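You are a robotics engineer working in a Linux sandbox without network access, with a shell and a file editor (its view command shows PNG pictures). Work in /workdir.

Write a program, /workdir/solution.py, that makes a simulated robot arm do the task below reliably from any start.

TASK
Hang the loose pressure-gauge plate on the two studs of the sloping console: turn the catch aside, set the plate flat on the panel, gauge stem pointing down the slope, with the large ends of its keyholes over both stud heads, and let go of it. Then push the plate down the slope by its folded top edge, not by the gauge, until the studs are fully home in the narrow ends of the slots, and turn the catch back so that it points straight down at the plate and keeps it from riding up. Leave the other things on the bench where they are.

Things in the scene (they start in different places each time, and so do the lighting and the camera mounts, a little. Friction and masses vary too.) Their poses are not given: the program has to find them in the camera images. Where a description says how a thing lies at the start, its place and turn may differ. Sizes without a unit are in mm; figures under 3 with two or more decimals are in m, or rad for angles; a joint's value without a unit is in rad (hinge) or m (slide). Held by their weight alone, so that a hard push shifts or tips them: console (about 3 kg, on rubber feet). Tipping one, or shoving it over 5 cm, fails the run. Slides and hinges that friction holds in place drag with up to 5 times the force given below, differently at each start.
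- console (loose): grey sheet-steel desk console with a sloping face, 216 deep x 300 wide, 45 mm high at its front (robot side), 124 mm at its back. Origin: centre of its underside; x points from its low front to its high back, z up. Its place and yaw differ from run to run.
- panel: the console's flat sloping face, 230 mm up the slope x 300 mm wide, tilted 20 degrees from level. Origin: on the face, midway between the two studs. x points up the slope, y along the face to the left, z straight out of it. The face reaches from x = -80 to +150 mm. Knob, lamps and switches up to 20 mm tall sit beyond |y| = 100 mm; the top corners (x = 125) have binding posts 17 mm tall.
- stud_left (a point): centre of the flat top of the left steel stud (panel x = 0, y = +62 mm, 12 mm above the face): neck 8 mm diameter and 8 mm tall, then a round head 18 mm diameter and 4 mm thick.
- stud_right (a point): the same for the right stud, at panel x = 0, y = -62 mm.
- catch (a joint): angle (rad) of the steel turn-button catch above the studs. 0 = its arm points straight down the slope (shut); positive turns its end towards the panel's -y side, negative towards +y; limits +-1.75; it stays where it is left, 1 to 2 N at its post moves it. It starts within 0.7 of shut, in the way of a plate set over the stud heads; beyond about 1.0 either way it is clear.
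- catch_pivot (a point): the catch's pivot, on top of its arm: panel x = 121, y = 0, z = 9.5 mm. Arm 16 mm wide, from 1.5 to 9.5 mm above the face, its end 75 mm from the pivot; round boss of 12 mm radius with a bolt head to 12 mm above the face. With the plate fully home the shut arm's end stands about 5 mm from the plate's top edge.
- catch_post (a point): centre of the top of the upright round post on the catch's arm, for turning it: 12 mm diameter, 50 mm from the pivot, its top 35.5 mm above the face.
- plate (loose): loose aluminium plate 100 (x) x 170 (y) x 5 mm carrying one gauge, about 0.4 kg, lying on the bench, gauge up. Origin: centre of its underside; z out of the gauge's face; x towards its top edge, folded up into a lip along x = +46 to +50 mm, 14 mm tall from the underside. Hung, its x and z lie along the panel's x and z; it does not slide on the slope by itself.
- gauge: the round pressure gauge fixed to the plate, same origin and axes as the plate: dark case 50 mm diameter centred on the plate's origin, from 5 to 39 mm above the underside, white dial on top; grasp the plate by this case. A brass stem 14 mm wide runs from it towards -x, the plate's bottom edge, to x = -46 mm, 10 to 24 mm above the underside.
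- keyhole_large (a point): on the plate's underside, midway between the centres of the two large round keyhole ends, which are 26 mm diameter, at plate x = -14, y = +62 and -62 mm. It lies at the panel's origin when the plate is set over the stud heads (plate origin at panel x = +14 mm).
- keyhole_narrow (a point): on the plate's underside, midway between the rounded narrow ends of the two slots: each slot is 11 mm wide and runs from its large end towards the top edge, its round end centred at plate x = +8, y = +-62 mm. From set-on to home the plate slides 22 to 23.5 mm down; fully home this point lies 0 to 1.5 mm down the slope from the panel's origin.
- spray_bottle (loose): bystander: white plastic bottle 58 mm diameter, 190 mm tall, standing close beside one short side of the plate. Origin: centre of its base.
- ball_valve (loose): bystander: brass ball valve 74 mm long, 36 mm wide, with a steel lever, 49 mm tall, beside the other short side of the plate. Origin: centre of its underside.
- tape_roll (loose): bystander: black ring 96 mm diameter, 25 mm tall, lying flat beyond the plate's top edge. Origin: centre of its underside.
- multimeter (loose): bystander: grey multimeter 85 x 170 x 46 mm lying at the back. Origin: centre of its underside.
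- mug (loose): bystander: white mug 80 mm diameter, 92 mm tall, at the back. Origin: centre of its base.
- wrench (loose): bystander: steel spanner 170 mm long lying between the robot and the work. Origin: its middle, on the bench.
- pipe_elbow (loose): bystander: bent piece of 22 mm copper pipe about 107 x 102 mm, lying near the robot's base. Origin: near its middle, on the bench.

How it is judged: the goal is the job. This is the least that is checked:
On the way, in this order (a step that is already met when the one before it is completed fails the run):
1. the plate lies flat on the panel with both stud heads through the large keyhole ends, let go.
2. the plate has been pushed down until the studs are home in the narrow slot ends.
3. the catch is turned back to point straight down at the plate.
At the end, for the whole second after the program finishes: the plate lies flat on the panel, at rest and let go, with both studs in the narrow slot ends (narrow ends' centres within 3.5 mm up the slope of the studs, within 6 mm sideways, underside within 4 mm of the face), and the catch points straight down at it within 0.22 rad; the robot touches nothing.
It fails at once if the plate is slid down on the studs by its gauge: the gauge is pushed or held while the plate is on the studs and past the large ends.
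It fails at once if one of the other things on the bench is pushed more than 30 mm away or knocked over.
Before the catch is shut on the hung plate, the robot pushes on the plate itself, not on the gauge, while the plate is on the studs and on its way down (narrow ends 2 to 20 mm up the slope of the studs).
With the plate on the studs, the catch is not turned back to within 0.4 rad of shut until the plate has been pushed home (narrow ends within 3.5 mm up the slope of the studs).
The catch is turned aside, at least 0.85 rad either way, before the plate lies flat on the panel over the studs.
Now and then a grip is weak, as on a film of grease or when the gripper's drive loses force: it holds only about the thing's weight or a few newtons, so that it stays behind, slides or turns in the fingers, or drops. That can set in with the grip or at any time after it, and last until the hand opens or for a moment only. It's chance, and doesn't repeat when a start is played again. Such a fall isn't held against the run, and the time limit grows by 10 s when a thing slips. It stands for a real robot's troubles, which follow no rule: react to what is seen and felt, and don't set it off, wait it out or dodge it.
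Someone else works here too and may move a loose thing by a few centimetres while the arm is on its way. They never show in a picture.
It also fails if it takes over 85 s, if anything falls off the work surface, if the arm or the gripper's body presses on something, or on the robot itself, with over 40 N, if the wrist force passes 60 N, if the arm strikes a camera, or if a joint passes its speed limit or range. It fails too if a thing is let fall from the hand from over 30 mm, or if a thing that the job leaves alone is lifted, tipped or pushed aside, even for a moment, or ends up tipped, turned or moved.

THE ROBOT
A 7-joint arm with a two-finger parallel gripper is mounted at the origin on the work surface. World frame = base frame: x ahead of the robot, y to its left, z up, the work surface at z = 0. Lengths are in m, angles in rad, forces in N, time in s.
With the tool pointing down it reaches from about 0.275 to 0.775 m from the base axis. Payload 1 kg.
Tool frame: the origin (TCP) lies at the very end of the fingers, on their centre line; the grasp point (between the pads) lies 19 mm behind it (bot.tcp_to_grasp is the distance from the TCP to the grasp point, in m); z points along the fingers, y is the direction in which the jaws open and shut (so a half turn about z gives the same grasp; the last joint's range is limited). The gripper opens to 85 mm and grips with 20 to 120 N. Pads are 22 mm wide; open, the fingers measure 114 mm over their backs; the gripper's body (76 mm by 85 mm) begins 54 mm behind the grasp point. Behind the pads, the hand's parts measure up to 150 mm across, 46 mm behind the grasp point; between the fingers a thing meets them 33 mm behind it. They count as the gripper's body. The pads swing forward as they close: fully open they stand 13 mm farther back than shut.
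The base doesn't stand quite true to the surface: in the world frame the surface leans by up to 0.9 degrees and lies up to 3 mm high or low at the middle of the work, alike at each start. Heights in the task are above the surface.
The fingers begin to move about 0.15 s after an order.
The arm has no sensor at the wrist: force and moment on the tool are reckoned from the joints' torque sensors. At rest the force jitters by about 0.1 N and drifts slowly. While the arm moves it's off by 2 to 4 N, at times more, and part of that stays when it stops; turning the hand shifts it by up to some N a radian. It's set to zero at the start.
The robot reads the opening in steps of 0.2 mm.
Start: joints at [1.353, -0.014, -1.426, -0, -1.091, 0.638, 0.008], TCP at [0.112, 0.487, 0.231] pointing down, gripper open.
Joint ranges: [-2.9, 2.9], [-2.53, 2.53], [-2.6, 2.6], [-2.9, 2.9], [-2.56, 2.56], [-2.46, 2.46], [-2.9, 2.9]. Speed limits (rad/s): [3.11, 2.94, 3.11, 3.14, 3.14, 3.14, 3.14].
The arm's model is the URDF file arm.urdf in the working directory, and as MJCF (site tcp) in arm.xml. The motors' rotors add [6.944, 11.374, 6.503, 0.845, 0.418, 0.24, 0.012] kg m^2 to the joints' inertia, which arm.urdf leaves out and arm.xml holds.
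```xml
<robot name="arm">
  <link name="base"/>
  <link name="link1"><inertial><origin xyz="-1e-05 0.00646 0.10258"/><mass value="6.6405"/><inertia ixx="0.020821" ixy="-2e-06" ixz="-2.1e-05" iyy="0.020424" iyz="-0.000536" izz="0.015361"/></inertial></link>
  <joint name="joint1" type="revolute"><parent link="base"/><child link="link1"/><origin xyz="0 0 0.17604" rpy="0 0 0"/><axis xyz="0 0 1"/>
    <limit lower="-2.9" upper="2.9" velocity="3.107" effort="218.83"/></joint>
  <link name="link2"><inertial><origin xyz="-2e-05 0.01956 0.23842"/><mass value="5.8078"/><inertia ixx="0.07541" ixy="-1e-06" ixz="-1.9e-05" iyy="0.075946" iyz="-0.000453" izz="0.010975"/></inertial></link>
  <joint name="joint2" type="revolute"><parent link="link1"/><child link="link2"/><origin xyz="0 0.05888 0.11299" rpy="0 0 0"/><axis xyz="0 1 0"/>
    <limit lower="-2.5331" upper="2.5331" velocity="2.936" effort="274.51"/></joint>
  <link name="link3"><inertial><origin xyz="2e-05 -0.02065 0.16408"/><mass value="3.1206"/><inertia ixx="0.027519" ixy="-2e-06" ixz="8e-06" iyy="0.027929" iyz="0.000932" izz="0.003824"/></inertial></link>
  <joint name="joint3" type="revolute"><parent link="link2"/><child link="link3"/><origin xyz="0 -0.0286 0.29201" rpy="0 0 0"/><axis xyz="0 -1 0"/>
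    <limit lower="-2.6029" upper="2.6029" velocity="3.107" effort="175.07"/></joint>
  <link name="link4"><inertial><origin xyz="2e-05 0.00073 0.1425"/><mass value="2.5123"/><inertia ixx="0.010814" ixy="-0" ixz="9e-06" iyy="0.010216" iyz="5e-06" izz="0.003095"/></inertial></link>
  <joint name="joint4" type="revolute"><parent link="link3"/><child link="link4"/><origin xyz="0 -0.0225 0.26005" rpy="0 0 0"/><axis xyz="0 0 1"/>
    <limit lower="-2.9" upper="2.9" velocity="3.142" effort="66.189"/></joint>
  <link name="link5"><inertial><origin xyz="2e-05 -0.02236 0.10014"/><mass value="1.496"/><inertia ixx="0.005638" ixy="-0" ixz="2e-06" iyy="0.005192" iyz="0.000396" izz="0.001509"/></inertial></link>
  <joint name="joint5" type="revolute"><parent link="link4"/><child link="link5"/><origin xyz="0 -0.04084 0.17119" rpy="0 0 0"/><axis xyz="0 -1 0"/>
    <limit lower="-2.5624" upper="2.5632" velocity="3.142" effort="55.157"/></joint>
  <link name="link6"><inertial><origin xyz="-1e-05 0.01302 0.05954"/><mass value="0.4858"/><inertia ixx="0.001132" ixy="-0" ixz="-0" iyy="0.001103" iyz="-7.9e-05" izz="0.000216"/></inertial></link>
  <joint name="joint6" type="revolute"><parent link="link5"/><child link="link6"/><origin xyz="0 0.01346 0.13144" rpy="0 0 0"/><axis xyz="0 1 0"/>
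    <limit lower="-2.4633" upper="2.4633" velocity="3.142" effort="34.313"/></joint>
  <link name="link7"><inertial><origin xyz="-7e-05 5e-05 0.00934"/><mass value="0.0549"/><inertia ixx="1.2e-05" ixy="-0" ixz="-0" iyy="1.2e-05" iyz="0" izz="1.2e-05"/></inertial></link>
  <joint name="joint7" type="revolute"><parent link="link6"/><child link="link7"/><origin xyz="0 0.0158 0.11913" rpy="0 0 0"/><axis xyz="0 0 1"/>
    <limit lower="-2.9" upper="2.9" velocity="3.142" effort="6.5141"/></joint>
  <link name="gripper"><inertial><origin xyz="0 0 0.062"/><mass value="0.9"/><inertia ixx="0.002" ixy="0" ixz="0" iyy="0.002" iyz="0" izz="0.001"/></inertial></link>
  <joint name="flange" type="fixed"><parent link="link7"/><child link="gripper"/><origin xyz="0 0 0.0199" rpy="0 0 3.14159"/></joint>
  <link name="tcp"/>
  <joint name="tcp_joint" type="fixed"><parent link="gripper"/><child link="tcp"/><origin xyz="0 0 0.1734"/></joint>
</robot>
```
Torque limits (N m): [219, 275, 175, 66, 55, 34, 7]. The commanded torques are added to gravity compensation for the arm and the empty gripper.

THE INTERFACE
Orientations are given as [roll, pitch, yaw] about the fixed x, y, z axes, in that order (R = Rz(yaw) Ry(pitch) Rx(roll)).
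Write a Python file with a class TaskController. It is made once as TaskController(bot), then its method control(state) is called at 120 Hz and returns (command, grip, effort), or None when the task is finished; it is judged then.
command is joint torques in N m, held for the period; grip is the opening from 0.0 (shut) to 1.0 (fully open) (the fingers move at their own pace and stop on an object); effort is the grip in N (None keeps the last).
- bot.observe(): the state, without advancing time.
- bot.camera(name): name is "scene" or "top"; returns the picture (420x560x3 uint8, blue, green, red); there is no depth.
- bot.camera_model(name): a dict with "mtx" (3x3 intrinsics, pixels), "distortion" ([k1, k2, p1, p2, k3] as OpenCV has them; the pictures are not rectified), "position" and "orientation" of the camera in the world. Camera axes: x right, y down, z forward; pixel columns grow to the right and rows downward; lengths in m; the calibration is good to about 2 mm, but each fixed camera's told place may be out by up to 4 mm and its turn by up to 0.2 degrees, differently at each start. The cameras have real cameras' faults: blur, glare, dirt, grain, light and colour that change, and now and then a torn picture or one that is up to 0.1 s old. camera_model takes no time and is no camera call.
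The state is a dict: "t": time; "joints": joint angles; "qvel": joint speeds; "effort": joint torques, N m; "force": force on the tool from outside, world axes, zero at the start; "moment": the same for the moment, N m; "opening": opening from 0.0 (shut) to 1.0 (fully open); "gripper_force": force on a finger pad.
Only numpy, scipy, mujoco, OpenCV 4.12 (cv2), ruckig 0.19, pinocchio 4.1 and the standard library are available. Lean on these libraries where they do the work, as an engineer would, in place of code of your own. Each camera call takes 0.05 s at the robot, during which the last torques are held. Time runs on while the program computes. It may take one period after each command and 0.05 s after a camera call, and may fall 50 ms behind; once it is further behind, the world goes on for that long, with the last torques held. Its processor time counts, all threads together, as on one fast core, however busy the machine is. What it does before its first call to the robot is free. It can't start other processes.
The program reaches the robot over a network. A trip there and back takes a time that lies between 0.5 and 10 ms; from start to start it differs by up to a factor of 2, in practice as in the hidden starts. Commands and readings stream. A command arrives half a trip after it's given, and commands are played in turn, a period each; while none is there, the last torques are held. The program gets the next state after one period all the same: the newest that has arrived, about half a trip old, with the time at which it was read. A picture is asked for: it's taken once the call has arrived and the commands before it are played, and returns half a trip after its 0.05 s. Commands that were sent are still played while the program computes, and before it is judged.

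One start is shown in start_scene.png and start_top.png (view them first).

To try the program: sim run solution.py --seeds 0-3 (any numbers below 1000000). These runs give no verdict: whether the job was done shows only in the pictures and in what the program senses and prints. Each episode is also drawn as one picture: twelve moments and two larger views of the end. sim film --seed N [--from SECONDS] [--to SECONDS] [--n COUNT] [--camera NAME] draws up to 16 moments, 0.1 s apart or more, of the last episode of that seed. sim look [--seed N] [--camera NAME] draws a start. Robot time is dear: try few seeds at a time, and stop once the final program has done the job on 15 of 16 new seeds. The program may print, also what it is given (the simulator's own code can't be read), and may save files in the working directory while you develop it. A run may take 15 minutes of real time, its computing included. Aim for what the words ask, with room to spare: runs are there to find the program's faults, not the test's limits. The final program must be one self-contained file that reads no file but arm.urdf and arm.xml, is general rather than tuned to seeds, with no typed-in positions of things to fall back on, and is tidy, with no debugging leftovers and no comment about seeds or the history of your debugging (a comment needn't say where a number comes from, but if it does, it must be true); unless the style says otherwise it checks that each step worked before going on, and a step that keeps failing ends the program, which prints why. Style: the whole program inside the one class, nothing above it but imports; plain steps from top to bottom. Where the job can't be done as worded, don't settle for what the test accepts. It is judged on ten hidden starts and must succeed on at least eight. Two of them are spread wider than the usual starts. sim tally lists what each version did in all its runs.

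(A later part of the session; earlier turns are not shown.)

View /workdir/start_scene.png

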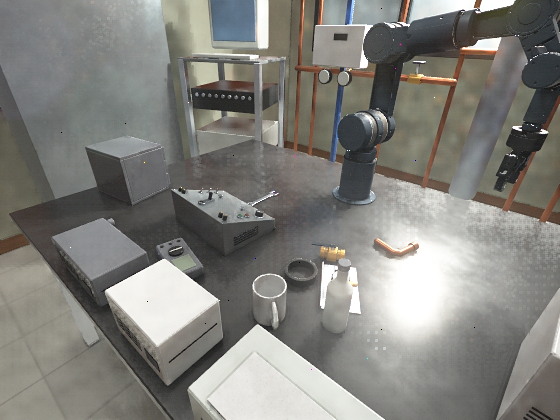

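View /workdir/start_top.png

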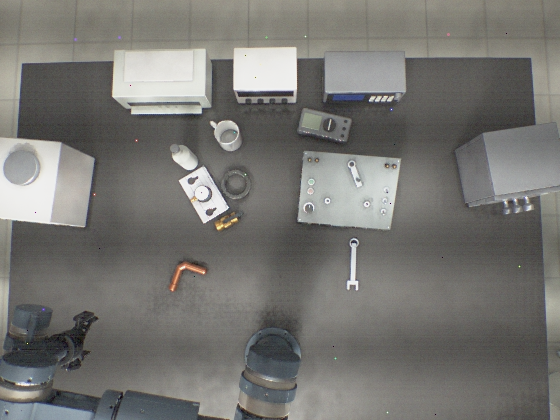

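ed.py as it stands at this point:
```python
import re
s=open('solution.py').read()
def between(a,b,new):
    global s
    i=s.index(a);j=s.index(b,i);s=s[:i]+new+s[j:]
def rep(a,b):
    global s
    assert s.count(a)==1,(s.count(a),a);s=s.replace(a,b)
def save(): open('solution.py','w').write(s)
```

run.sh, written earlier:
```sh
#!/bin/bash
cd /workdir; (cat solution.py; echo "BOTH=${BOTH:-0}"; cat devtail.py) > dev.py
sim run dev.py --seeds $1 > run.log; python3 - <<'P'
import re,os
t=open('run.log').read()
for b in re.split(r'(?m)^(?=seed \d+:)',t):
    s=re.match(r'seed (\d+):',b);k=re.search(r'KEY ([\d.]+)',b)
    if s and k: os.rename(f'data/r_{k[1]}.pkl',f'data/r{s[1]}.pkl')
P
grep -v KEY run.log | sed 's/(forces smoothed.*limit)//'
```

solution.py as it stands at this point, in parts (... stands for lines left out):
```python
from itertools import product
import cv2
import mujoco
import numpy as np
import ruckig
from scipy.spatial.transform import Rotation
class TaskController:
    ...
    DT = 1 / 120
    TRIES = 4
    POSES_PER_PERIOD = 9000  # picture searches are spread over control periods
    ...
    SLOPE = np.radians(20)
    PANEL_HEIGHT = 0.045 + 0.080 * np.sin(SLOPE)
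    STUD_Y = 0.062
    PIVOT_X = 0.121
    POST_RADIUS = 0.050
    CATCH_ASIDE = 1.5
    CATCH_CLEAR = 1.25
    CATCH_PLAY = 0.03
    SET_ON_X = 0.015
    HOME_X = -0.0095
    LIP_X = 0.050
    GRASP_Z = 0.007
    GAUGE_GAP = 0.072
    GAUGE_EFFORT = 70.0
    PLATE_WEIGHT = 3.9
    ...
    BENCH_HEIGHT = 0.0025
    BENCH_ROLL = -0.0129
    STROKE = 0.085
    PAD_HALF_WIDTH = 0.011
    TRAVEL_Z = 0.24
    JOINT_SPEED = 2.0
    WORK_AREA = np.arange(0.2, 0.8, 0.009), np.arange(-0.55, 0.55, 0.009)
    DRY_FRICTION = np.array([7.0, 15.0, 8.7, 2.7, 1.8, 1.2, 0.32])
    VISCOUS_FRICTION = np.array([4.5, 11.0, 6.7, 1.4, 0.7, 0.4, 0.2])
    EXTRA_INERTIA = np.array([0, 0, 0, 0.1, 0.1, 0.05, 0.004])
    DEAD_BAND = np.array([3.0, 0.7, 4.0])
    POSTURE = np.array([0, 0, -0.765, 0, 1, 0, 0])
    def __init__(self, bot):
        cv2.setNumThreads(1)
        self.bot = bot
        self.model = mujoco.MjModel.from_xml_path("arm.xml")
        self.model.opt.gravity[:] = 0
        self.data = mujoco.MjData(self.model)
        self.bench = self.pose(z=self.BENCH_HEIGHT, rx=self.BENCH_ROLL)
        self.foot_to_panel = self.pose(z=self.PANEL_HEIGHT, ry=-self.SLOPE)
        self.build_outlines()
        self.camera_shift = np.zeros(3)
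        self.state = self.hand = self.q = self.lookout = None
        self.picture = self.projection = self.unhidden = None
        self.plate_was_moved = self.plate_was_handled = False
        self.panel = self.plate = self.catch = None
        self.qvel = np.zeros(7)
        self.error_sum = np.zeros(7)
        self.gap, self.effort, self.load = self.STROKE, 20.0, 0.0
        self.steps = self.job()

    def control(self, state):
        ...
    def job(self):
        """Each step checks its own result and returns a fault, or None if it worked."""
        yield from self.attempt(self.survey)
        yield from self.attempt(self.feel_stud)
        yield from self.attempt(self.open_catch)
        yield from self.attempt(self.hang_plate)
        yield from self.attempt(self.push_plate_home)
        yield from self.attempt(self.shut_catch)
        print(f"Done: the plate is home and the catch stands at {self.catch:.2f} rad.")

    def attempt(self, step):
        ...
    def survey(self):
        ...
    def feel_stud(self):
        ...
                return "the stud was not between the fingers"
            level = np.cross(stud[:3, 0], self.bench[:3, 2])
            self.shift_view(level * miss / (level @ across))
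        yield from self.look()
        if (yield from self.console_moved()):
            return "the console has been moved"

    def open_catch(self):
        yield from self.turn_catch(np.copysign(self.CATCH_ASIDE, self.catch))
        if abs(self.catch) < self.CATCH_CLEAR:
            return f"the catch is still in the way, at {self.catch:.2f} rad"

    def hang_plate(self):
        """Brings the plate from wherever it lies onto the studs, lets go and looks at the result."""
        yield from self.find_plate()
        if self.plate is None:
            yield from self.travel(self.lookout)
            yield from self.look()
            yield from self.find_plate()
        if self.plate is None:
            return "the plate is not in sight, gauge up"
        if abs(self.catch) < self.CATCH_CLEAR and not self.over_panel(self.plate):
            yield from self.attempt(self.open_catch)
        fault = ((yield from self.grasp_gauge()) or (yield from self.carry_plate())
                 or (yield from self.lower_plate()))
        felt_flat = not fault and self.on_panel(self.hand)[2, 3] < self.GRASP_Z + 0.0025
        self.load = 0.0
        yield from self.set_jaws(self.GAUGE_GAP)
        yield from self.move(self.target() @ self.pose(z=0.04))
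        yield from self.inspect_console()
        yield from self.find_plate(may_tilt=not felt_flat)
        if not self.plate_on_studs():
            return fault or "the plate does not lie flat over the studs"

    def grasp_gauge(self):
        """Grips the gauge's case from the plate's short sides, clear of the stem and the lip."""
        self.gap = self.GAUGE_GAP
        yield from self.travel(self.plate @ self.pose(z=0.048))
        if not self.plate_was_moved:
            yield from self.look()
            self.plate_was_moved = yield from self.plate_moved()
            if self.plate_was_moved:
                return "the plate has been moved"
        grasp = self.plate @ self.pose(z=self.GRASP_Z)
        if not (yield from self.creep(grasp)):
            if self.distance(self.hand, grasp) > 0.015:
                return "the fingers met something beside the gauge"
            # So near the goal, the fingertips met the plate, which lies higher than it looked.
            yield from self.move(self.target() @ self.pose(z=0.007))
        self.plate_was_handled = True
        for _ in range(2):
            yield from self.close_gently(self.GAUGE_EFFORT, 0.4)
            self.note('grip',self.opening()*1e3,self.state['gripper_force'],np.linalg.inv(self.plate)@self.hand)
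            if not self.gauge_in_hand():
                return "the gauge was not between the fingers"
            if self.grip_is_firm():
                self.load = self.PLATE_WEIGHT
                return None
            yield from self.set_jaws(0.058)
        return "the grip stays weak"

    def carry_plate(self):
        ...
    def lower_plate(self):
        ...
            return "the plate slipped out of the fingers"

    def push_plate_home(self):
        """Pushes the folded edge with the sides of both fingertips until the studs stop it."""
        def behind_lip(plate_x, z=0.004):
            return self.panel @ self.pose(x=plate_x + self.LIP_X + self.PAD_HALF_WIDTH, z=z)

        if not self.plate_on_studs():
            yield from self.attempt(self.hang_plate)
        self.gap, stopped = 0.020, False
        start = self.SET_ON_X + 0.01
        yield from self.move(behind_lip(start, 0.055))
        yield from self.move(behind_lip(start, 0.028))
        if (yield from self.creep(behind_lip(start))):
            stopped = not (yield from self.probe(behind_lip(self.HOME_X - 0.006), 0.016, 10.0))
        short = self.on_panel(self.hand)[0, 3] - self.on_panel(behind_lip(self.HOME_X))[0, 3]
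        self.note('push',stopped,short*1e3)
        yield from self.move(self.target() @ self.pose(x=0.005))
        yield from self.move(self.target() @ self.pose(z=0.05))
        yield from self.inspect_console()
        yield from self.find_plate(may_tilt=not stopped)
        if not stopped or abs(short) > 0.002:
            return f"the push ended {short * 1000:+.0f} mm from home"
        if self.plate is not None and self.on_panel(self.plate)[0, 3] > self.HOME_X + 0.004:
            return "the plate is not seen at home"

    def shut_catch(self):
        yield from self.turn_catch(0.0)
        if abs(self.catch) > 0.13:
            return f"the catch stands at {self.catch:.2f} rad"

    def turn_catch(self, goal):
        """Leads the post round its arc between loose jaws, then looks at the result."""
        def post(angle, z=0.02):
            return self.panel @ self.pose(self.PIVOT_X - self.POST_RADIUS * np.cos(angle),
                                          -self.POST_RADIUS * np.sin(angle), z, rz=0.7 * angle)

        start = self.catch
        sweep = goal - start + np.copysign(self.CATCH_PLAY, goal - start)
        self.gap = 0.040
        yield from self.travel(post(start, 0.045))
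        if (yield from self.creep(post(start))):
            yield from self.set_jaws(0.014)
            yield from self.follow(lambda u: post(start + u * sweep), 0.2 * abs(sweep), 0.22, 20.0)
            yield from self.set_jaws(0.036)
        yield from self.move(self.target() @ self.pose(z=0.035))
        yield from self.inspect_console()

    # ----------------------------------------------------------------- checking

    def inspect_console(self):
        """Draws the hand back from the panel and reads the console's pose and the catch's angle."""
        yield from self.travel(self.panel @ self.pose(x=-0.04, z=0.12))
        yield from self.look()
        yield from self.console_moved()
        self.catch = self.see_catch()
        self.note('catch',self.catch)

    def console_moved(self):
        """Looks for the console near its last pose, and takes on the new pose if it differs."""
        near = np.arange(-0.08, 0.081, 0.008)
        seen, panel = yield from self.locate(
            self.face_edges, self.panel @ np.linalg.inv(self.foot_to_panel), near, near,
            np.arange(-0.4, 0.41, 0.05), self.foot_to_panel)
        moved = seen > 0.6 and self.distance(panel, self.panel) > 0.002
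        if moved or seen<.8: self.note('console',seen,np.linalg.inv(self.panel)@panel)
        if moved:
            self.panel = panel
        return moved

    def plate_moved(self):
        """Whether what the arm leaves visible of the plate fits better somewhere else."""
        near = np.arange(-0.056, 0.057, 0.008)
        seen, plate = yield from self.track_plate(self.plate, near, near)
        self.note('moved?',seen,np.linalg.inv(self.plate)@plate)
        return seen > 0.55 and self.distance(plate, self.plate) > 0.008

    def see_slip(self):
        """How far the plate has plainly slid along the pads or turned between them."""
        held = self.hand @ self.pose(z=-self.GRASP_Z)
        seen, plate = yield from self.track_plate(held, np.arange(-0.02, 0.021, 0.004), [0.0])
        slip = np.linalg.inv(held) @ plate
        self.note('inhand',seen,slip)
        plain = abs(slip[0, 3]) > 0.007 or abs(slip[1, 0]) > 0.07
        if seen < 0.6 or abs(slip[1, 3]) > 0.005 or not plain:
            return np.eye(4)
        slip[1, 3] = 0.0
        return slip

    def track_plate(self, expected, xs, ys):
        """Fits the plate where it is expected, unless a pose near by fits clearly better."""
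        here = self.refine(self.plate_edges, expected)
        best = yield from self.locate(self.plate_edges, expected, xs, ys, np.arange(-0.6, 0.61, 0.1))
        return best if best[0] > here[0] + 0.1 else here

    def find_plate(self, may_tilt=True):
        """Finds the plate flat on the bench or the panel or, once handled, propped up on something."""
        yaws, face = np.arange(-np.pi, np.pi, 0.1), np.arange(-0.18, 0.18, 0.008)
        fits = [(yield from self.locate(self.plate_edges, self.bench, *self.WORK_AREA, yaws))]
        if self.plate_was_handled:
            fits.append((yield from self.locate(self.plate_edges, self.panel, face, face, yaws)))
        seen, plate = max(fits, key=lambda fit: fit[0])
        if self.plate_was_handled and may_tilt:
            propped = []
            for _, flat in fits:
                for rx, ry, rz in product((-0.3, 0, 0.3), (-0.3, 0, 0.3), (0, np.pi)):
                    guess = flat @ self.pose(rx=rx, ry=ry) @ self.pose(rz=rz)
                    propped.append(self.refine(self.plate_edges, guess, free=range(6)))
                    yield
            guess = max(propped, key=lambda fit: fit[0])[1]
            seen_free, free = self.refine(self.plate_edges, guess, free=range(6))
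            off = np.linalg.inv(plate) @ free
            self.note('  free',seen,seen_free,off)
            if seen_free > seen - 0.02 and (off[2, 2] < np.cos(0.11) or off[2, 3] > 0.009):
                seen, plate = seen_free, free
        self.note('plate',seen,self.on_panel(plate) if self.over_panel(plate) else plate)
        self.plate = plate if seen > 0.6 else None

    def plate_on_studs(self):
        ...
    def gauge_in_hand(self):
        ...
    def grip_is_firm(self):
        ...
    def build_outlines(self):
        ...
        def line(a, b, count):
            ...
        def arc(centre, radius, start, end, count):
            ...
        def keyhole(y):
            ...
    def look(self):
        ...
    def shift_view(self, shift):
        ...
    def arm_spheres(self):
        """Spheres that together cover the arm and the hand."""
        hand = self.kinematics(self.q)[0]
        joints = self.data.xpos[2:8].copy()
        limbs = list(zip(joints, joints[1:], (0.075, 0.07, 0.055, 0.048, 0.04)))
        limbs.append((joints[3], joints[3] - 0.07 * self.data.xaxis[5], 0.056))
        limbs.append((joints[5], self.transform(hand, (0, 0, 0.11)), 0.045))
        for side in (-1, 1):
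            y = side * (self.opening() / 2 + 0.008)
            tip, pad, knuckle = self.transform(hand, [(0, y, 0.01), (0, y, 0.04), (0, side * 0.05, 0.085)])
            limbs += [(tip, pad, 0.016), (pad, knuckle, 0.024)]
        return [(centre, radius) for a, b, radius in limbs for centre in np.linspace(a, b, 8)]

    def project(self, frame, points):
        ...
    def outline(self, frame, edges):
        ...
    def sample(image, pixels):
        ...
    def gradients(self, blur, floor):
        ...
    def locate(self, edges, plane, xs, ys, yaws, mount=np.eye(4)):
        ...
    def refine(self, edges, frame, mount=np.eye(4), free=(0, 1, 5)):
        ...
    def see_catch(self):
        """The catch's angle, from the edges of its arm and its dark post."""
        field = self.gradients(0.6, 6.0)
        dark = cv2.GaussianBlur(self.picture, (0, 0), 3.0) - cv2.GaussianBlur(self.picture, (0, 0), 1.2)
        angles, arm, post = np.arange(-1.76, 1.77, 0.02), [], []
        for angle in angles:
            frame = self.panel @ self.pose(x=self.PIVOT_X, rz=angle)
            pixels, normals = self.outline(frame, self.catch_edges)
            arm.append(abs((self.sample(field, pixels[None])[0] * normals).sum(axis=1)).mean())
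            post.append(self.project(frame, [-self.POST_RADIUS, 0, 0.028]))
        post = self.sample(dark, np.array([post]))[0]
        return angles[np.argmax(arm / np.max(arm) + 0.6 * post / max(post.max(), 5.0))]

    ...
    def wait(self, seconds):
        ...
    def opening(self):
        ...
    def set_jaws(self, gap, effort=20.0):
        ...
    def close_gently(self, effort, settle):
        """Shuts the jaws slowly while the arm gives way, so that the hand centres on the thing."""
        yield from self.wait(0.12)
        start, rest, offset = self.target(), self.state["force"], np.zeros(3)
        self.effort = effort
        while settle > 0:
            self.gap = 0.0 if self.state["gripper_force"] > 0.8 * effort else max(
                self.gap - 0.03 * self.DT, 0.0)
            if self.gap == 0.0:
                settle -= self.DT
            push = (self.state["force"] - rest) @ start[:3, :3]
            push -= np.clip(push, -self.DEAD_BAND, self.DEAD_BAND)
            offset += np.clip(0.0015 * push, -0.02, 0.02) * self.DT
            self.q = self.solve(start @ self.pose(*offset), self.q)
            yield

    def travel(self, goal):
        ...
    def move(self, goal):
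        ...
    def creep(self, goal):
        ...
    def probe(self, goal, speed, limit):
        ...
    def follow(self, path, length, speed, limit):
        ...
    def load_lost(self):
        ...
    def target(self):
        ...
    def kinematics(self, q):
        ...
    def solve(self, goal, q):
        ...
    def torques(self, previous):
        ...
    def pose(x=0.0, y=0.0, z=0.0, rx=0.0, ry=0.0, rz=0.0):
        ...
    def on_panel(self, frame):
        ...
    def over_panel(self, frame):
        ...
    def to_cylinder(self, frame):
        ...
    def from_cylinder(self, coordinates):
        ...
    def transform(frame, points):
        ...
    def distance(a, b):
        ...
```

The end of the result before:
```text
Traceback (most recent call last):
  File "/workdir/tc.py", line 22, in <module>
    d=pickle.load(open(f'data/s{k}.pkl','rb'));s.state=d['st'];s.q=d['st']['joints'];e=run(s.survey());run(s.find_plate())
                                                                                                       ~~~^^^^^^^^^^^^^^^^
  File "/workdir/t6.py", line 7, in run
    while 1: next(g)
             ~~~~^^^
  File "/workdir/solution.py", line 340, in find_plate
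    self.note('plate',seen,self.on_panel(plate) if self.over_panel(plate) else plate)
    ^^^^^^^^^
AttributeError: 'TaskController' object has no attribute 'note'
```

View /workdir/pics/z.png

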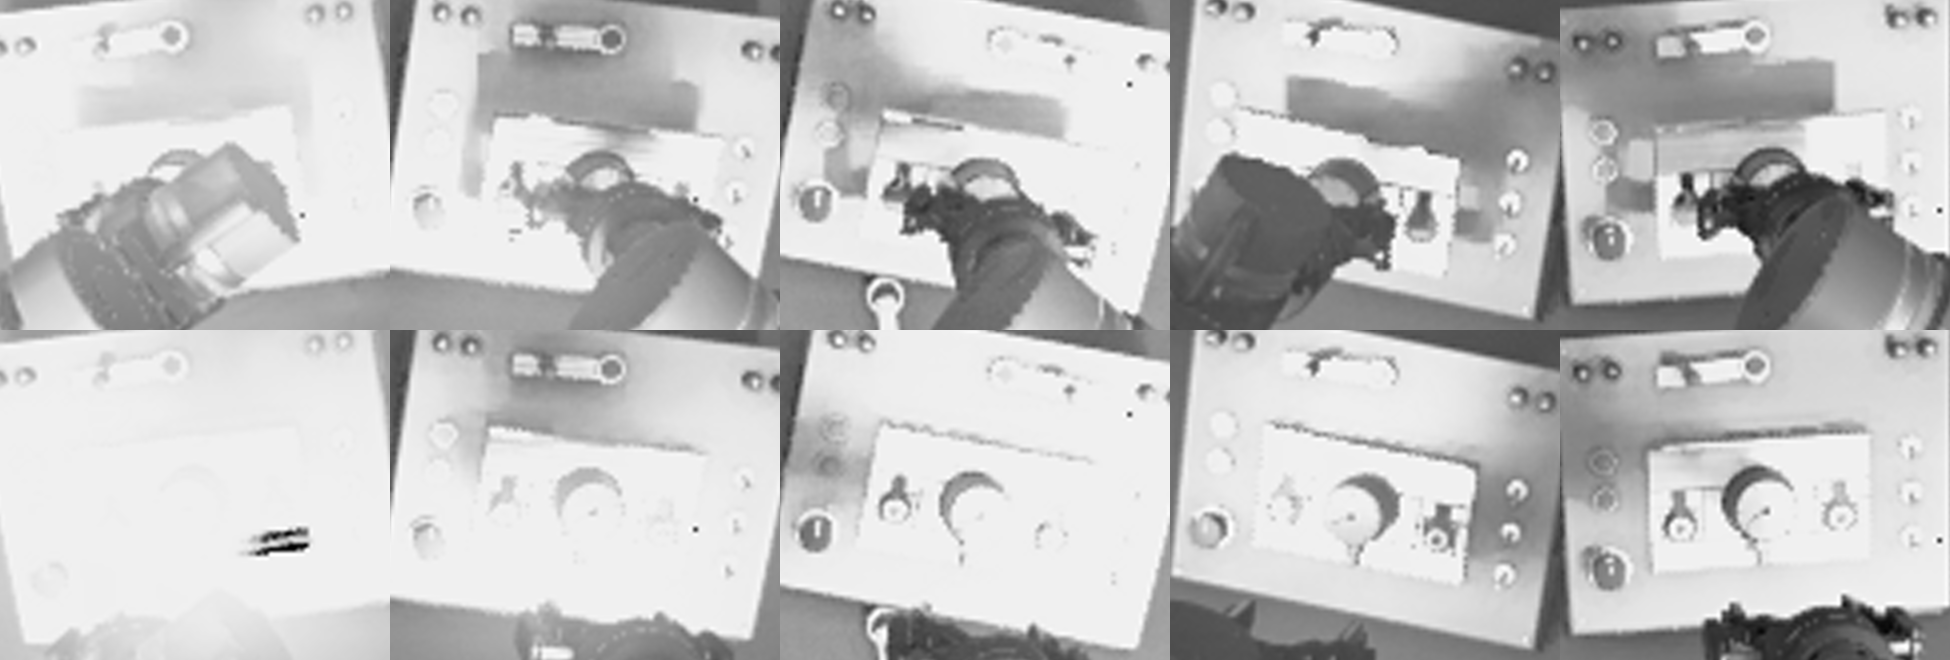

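```bash
cd /workdir; sed -i 's/^s=C(None);/s=C(None);s.note=lambda *a:None;/' t6.py; python3 tc.py
```

View /workdir/pics/z.png

```text
58 [ 356.1 -410.7  -10.7  395.2 -408.1  -81.3] [588.6 302.3  11.3 644.3 264.5  89.5]
1001 -1.02/0.14/7/0.45(0.11 14.5) -0.38/0.13/5/1.21(0.95 1.1) -0.38/0.15/6/0.41(0.95 1.0) -1.58/0.36/21/1.04(1.00 0.2) -1.58/0.21/16/1.34(1.00 0.4) -1.60/0.31/14/0.86(1.00 0.5) -1.58/0.25/10/1.02(0.99 0.2) -1.54/0.38/10/1.18(0.99 0.7) -1.54/0.38/10/1.19(0.99 0.7)
1006 -0.90/0.30/10/0.13(0.55 2.8) -0.46/0.43/22/0.63(1.00 0.1) -0.46/0.42/21/0.46(1.00 0.2) -1.54/0.68/18/0.85(1.00 0.2) -1.54/0.53/23/1.26(1.00 0.2) -1.54/0.65/17/0.73(1.00 0.2) -1.54/0.66/17/0.69(1.00 0.0) -1.54/0.45/15/1.09(1.00 0.2)
1015 -1.76/0.30/6/0.21(0.52 11.9) 0.14/0.38/21/0.45(1.00 0.2) 0.36/0.50/21/0.65(1.00 0.3) 1.52/0.27/17/1.32(1.00 0.2) 1.52/0.34/20/1.34(1.00 0.3) 1.52/0.26/16/0.23(1.00 0.1) 1.52/0.25/15/0.59(1.00 0.2) 1.52/0.30/17/0.67(1.00 0.3) 1.52/0.30/17/0.67(1.00 0.3)
11 0.52/0.60/16/0.98(0.98 0.6) 0.52/0.64/13/0.83(0.86 0.9) 1.56/0.61/20/1.01(0.98 0.7) 1.56/0.60/19/1.00(0.98 0.9) 1.56/0.52/24/1.25(0.99 0.2) 1.54/0.68/18/0.98(0.88 1.0) 1.56/0.59/19/0.85(0.99 0.8) 1.56/0.63/20/0.99(0.97 0.7) 0.00/0.63/13/1.03(0.98 0.7)
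15 -0.42/0.34/18/1.15(1.00 0.1) -0.42/0.34/18/1.21(0.98 0.1) -1.58/0.38/25/1.14(1.00 0.1) -1.58/0.38/25/1.14(1.00 0.1) -1.58/0.36/23/0.51(1.00 0.1) -1.58/0.36/22/0.53(1.00 0.1) -1.58/0.37/23/1.14(1.00 0.1) 0.04/0.41/20/0.81(1.00 0.1)
22 -0.58/0.69/35/0.50(1.00 0.5) -0.58/0.68/42/0.83(1.00 0.7) -1.54/0.70/34/1.22(1.00 0.5) -1.54/0.67/32/1.21(1.00 0.1) -1.54/0.72/24/0.72(0.99 0.8) -1.54/0.69/33/0.72(0.99 0.6) -1.54/0.69/35/1.20(1.00 0.5) 0.02/0.64/19/0.87(1.00 0.5)
```

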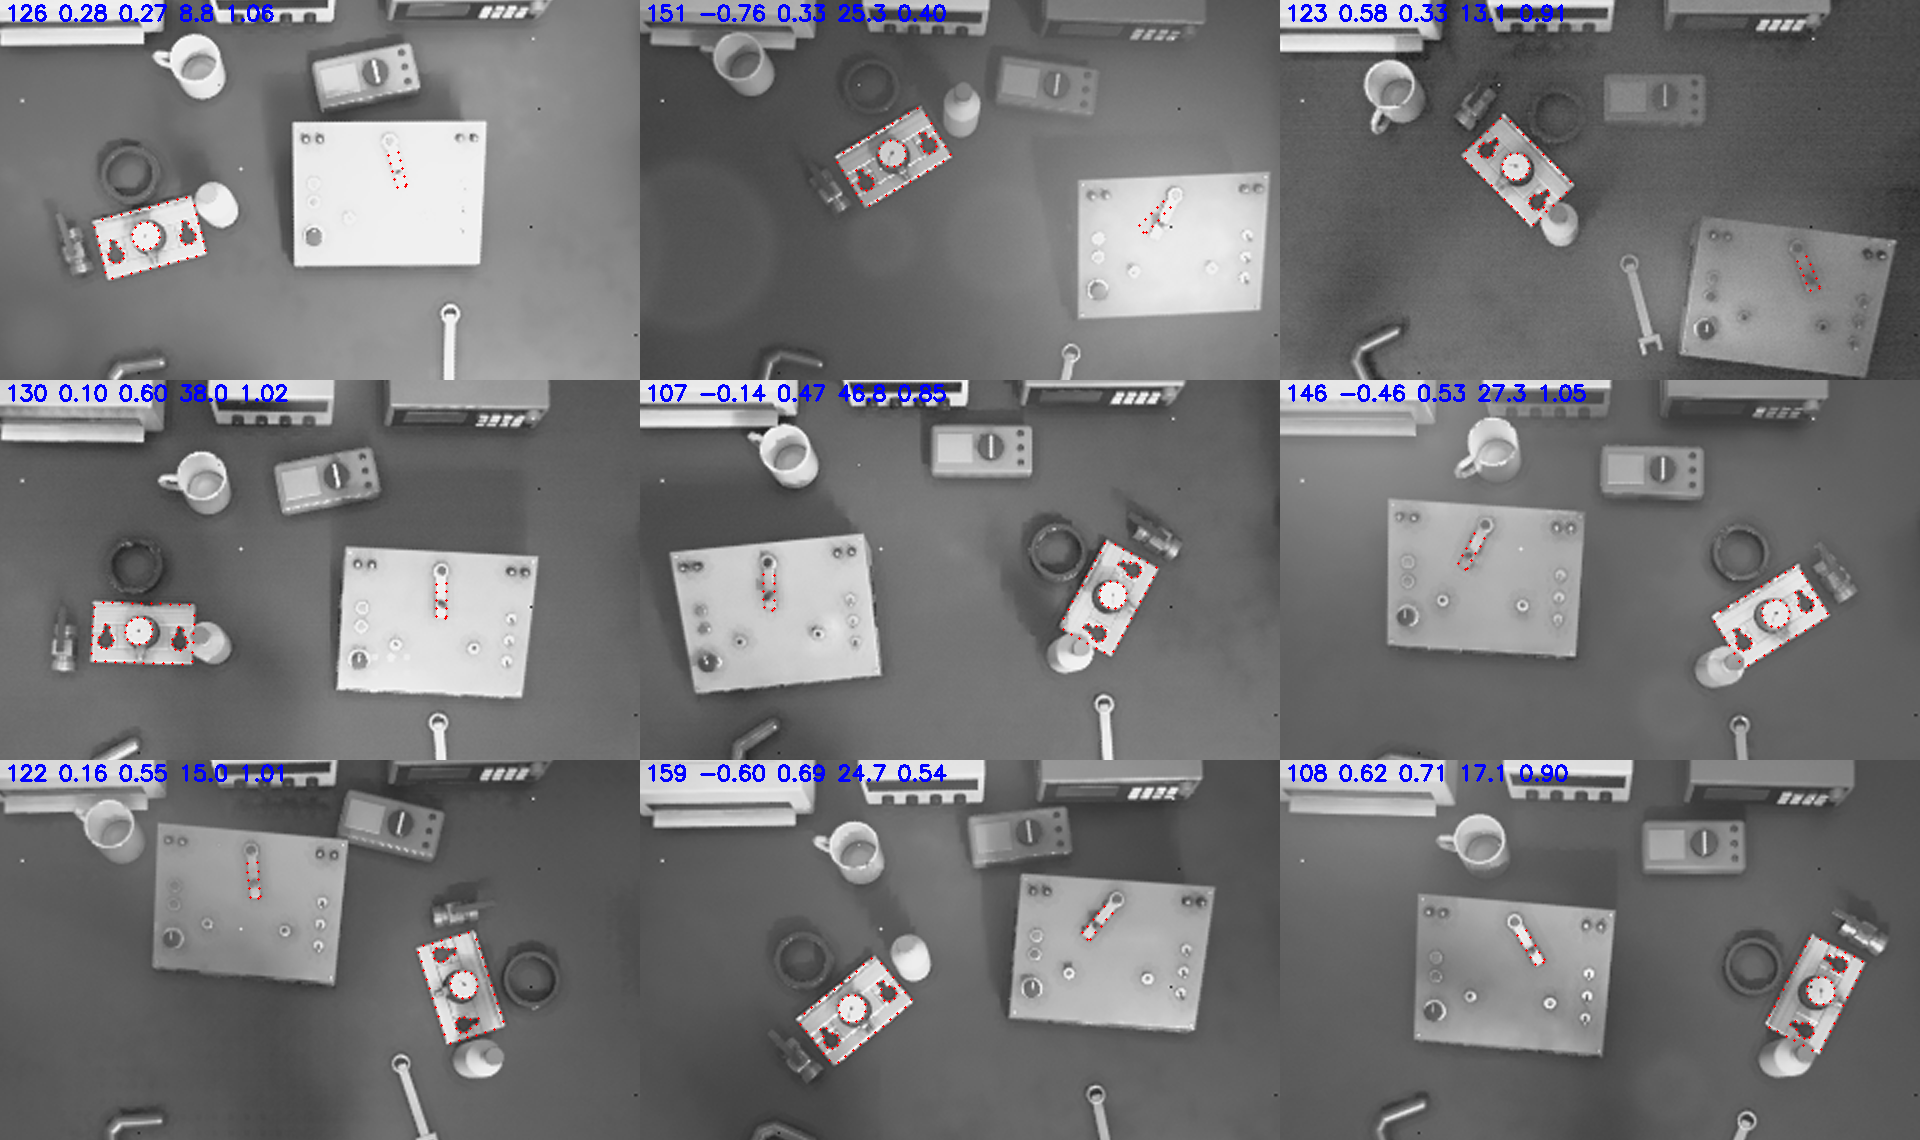

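```bash
cd /workdir; python3 - <<'E'
from ed import *
between("    def open_catch(self):","    def grasp_gauge",'''    def open_catch(self):
        return (yield from self.turn_catch(np.copysign(self.CATCH_ASIDE, self.catch)))

    def hang_plate(self):
        """Brings the plate from wherever it lies onto the studs and lets go of it."""
        yield from self.find_plate()
        if self.plate is None:
            yield from self.travel(self.lookout)
            yield from self.look()
            yield from self.find_plate()
        if self.plate is None:
            return "the plate is not in sight, gauge up"
        if abs(self.catch) < self.CATCH_CLEAR and not self.over_panel(self.plate):
            yield from self.attempt(self.open_catch)
        fault = ((yield from self.grasp_gauge()) or (yield from self.carry_plate())
                 or (yield from self.lower_plate()))
        # The hand only gets this low if both stud heads have come through the keyholes.
        felt_flat = not fault and self.on_panel(self.hand)[2, 3] < self.GRASP_Z + 0.0025
        self.load = 0.0
        yield from self.set_jaws(self.GAUGE_GAP)
        yield from self.move(self.target() @ self.pose(z=0.05))
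        if felt_flat:
            return None
        if fault:
            self.catch_was_felt = False
        yield from self.inspect_console()
        yield from self.find_plate()
        if self.plate is None:
            # Glare can hide a plate that was set on the panel; the push then tests how it lies.
            return fault
        if not self.plate_on_studs():
            return fault or "the plate does not lie flat over the studs"

''')
between("        if not self.plate_on_studs():\n            yield from self.attempt(self.hang_plate)","    # ----------------------------------------------------------------- checking",'''        self.gap, stopped = 0.020, False
        start = self.SET_ON_X + 0.01
        yield from self.move(behind_lip(start, 0.055))
        yield from self.move(behind_lip(start, 0.028))
        if (yield from self.creep(behind_lip(start))):
            stopped = not (yield from self.probe(behind_lip(self.HOME_X - 0.006), 0.016, 10.0))
        short = self.on_panel(self.hand)[0, 3] - self.on_panel(behind_lip(self.HOME_X))[0, 3]
        self.note('push',stopped,short*1e3)
        yield from self.move(self.target() @ self.pose(x=0.005))
        yield from self.move(self.target() @ self.pose(z=0.05))
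        yield from self.inspect_console()
        if stopped and abs(short) < 0.002:
            return None
        yield from self.find_plate()
        if self.plate is not None and not self.plate_on_studs():
            yield from self.attempt(self.hang_plate)
        return f"the push ended {short * 1000:+.0f} mm from home"

    def shut_catch(self):
        return (yield from self.turn_catch(0.0))

    def turn_catch(self, goal):
        """Leads the post round its arc between loose jaws, and pinches it to feel that it came."""
        def post(angle, z=0.017):
            return self.panel @ self.pose(self.PIVOT_X - self.POST_RADIUS * np.cos(angle),
                                          -self.POST_RADIUS * np.sin(angle), z, rz=0.7 * angle)

        start, sweep = self.catch, goal - self.catch
        self.gap, self.catch_was_felt = 0.060, False
        yield from self.travel(post(start, 0.045))
        if (yield from self.creep(post(start))):
            yield from self.set_jaws(0.014)
            if (yield from self.follow(lambda u: post(start + u * sweep), 0.2 * abs(sweep),
                                       0.22, 20.0)):
                yield from self.set_jaws(0.0)
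                self.catch_was_felt = 0.007 < self.opening() < 0.015
                self.note('post',self.opening()*1e3)
            yield from self.set_jaws(0.036)
        yield from self.move(self.target() @ self.pose(z=0.035))
        yield from self.inspect_console()
        if not self.catch_was_felt:
            return f"the catch did not follow the fingers; it is seen at {self.catch:.2f} rad"

''')
rep('''        self.catch = self.see_catch()
        self.note('catch',self.catch)
''','''        self.note('catch',self.see_catch(),'plate',*(lambda r:(r[0],self.on_panel(r[1])))(self.refine(self.plate_edges,self.panel@self.pose(x=self.HOME_X))) if self.plate_was_handled else '')
        if not self.catch_was_felt:
            self.catch = self.see_catch()
''')
rep("self.plate_was_moved = self.plate_was_handled = False","self.plate_was_moved = self.plate_was_handled = self.catch_was_felt = False")
rep("    CATCH_PLAY = 0.03\n","")
rep('''print(f"Done: the plate is home and the catch stands at {self.catch:.2f} rad.")''','''print("Done: the plate is home on the studs and the catch is shut.")''')
rep("def find_plate(self, may_tilt=True)","def find_plate(self)")
rep("Finds the plate flat on the bench or the panel or, once handled, propped up on something.","Finds the plate on the bench or, once handled, on the panel or propped on something.")
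rep(" and may_tilt:",":")
rep('''                    propped.append(self.refine(self.plate_edges, guess, free=range(6)))
                    yield
''','''                    share, fit = self.refine(self.plate_edges, guess, free=range(6))
                    if fit[2, 2] > 0.7 and -0.02 < fit[2, 3] < 0.18:
                        propped.append((share, fit))
                    yield
''')
rep("            propped = []\n","            propped = [(seen, plate)]\n")
rep('''            if seen_free > seen - 0.02 and (off[2, 2] < np.cos(0.11) or off[2, 3] > 0.009):
''','''            not_flat = off[2, 2] < np.cos(0.11) or off[2, 3] > 0.009
            if not_flat and seen_free > max(seen - 0.02, 0.7):
''')
rep("self.distance(panel, self.panel) > 0.002","self.distance(panel, self.panel) > 0.003")
rep("np.arange(-0.056, 0.057, 0.008)","np.arange(-0.04, 0.041, 0.008)")
rep("if seen < 0.6 or abs(slip","if seen < 0.68 or abs(slip")
rep('''            tip, pad, knuckle = self.transform(hand, [(0, y, 0.01), (0, y, 0.04), (0, side * 0.05, 0.085)])''','''            tip, pad, knuckle = self.transform(
                hand, [(0, y, 0.01), (0, y, 0.04), (0, side * 0.05, 0.085)])''')
rep('''        dark = cv2.GaussianBlur(self.picture, (0, 0), 3.0) - cv2.GaussianBlur(self.picture, (0, 0), 1.2)''','''        dark = (cv2.GaussianBlur(self.picture, (0, 0), 3.0)
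                - cv2.GaussianBlur(self.picture, (0, 0), 1.2))''')
rep('''            self.gap = 0.0 if self.state["gripper_force"] > 0.8 * effort else max(
                self.gap - 0.03 * self.DT, 0.0)
            if self.gap == 0.0:
                settle -= self.DT
''','''            self.gap -= 0.03 * self.DT
            if self.gap < 0 or self.state["gripper_force"] > 0.8 * effort:
                self.gap = 0.0
                settle -= self.DT
''')
save()
E
./run.sh 1001,1006,1015,151,126 | grep -v ' stud '
```

```text
seed 1001: ran (60.57 s, 0.33 s of it while the program computed)
  peaks : {'wrist_N': 20.56, 'joint_speed': 0.61}; upsets: ['console was moved 31 mm at 2.8 s']
  printed:
    3.3 console 1.00 [19.2 23.9 -7.0 -0.0 -0.0 -0.1]
    3.3 catch -0.36 plate
    18.1 post 10.95
    20.5 catch -1.54 plate
    20.8 plate 0.94 [476.9 -287.0 6.2 -0.7 -0.3 -45.6]
    26.4 console 1.00 [11.0 6.0 -4.0 -0.3 0.0 -0.8]
    26.4 catch -1.76 plate
    26.4 s, open_catch: the catch did not follow the fingers; it is seen at -1.76 rad
    29.8 post 10.95
    32.3 catch -1.58 plate
    35.7 moved? 0.90 [-1.1 0.0 0.0 -0.0 -0.0 -0.4]
    38.5 grip 48.17 70.90 [-0.2 -0.7 7.3 -0.0 0.0 -0.0]
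    42.2 hover 48.17 72.66
    42.7 inhand 0.55 [2.7 0.9 0.0 -0.0 -0.0 -0.7]
    44.8 seat [0.0 -0.0 0.7 -0.0 0.0 0.1]
    50.1 push True -0.68
    52.0 catch -1.58 plate 0.05 [-9.1 -55.7 -0.0 -0.0 -0.0 -8.6]
    56.8 post 10.95
    58.9 catch 0.00 plate 0.08 [-4.5 -57.8 0.0 0.0 -0.0 0.1]
    Done: the plate is home on the studs and the catch is shut.
seed 1006: ran (62.39 s, 0.39 s of it while the program computed)
  peaks : {'wrist_N': 17.59, 'joint_speed': 0.62}; upsets: ['console was moved 27 mm at 3.4 s']
  printed:
    4.1 console 1.00 [25.8 -2.6 -9.4 0.0 0.0 0.0]
    4.1 catch -0.36 plate
    18.9 post 10.95
    21.4 catch -1.52 plate
    21.7 plate 1.00 [529.2 175.3 0.2 -0.7 -0.2 -29.7]
    25.7 post 0.00
    28.2 console 0.99 [17.3 4.5 -6.3 -0.5 -0.0 -1.4]
    28.2 catch -1.76 plate
    28.2 s, open_catch: the catch did not follow the fingers; it is seen at -1.76 rad
    31.7 post 10.95
    34.2 catch -1.52 plate
    37.6 moved? 0.63 [-0.2 -0.3 0.0 -0.0 -0.0 0.0]
    40.4 grip 48.17 71.26 [-0.2 -0.6 7.2 -0.1 0.0 0.1]
    43.9 hover 48.17 72.60
    44.4 inhand 0.62 [1.1 0.1 -0.0 -0.0 -0.0 -0.7]
    46.6 seat [0.1 0.1 0.5 0.0 0.0 -0.1]
    51.8 push True -0.18
    53.7 catch -1.52 plate 0.36 [-9.4 0.2 0.0 0.0 0.0 0.5]
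    58.5 post 10.95
    60.7 catch 0.00 plate 0.36 [-9.4 -0.1 0.0 0.0 0.0 1.0]
    Done: the plate is home on the studs and the catch is shut.
seed 1015: ran (62.14 s, 0.28 s of it while the program computed)
  peaks : {'wrist_N': 19.61, 'joint_speed': 0.62}; upsets: ['console was moved 29 mm at 3.3 s']
  printed:
    4.0 console 1.00 [-23.7 12.6 8.6 0.0 0.0 0.1]
    4.0 catch 0.36 plate
    19.0 post 10.95
    21.5 catch 1.58 plate
    21.8 plate 1.00 [439.9 235.1 -0.5 -0.7 0.3 48.3]
    25.8 post -0.00
    28.2 console 1.00 [16.1 -3.6 -5.8 0.5 -0.0 1.3]
    28.2 catch 1.76 plate
    28.2 s, open_catch: the catch did not follow the fingers; it is seen at 1.76 rad
    31.7 post 10.95
    34.1 catch 1.62 plate
    37.5 moved? 0.68 [-0.5 0.2 0.0 -0.0 0.0 -0.3]
    40.3 grip 48.17 72.12 [-0.2 0.1 7.3 0.0 0.0 -0.1]
    43.9 hover 48.17 72.70
    44.4 inhand 0.66 [1.2 -0.8 0.0 -0.0 -0.0 -0.1]
    46.5 seat [0.0 -0.2 0.5 -0.0 0.0 -0.1]
    51.7 push True 0.05
    53.6 catch 1.62 plate 0.47 [-10.1 -0.7 0.0 0.0 -0.0 -0.2]
    58.4 post 10.95
    60.6 catch -0.06 plate 0.46 [-10.2 -0.8 -0.0 0.0 -0.0 -0.1]
    Done: the plate is home on the studs and the catch is shut.
seed 151: ran (60.92 s, 0.31 s of it while the program computed)
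  peaks : {'wrist_N': 24.04, 'joint_speed': 0.62}
  printed:
    4.3 catch -0.76 plate
    18.7 post 10.95
    21.1 catch -1.52 plate
    21.5 plate 0.99 [630.3 70.2 1.6 -0.7 0.2 33.0]
    26.8 console 1.00 [10.8 7.6 -3.9 -0.2 0.0 -0.6]
    26.8 catch -1.76 plate
    26.8 s, open_catch: the catch did not follow the fingers; it is seen at -1.76 rad
    30.4 post 10.95
    32.9 catch -1.54 plate
    36.3 moved? 0.35 [65.7 -4.0 0.0 0.0 0.0 -15.6]
    39.1 grip 48.17 71.29 [-0.1 -1.1 7.6 -0.1 -0.0 0.1]
    42.6 hover 48.17 72.70
    43.1 inhand 0.87 [0.5 -0.0 -0.0 0.0 -0.0 -0.4]
    45.2 seat [-0.4 0.5 0.8 0.1 0.1 -0.1]
    50.4 push True -0.27
    52.3 catch -1.54 plate 0.75 [-10.5 -0.0 -0.0 0.0 0.0 0.2]
    57.2 post 10.95
    59.3 catch -0.02 plate 0.75 [-10.4 0.0 -0.0 0.0 -0.0 0.2]
    Done: the plate is home on the studs and the catch is shut.
seed 126: ran (66.13 s, 0.39 s of it while the program computed)
  peaks : {'wrist_N': 20.5, 'joint_speed': 0.62}; upsets: ['console was moved 18 mm at 3.2 s']
  printed:
    3.9 console 0.97 [1.9 17.6 -0.7 0.1 -0.0 0.2]
    3.9 catch 0.30 plate
    18.9 post 10.95
    21.4 catch 1.58 plate
    21.7 plate 1.00 [478.0 233.3 -0.5 -0.7 0.1 14.3]
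    27.4 console 1.00 [11.8 -6.0 -4.3 0.2 -0.0 0.6]
    27.4 catch 1.76 plate
    27.4 s, open_catch: the catch did not follow the fingers; it is seen at 1.76 rad
    30.9 post 10.95
    33.3 catch 1.60 plate
    36.5 moved? 0.71 [-0.7 -0.1 0.0 -0.0 0.0 0.1]
    39.2 grip 48.17 71.23 [0.2 -0.2 7.5 -0.0 -0.0 0.0]
    42.6 hover 48.17 72.61
    43.1 inhand 0.59 [0.6 -0.1 0.0 -0.0 -0.0 -0.8]
    45.3 seat [-0.0 -0.1 0.6 -0.0 0.0 -0.1]
    50.4 push True 0.31
    52.4 catch 1.66 plate 0.55 [-9.1 -0.0 0.0 0.0 -0.0 -0.7]
    57.7 catch 1.62 plate 0.55 [-9.1 0.0 0.0 -0.0 0.0 -0.7]
    57.7 s, shut_catch: the catch did not follow the fingers; it is seen at 1.62 rad
    62.3 post 10.95
    64.5 catch -0.04 plate 0.55 [-9.0 0.0 0.0 0.0 0.0 -0.7]
    Done: the plate is home on the studs and the catch is shut.
seed 126 drawn, picture: /workdir/pics/film_147_126.png
seed 151 drawn, picture: /workdir/pics/film_147_151.png
seed 1001 drawn, picture: /workdir/pics/film_147_1001.png
seed 1006 drawn, picture: /workdir/pics/film_147_1006.png
seed 1015 drawn, picture: /workdir/pics/film_147_1015.png
5 run
```

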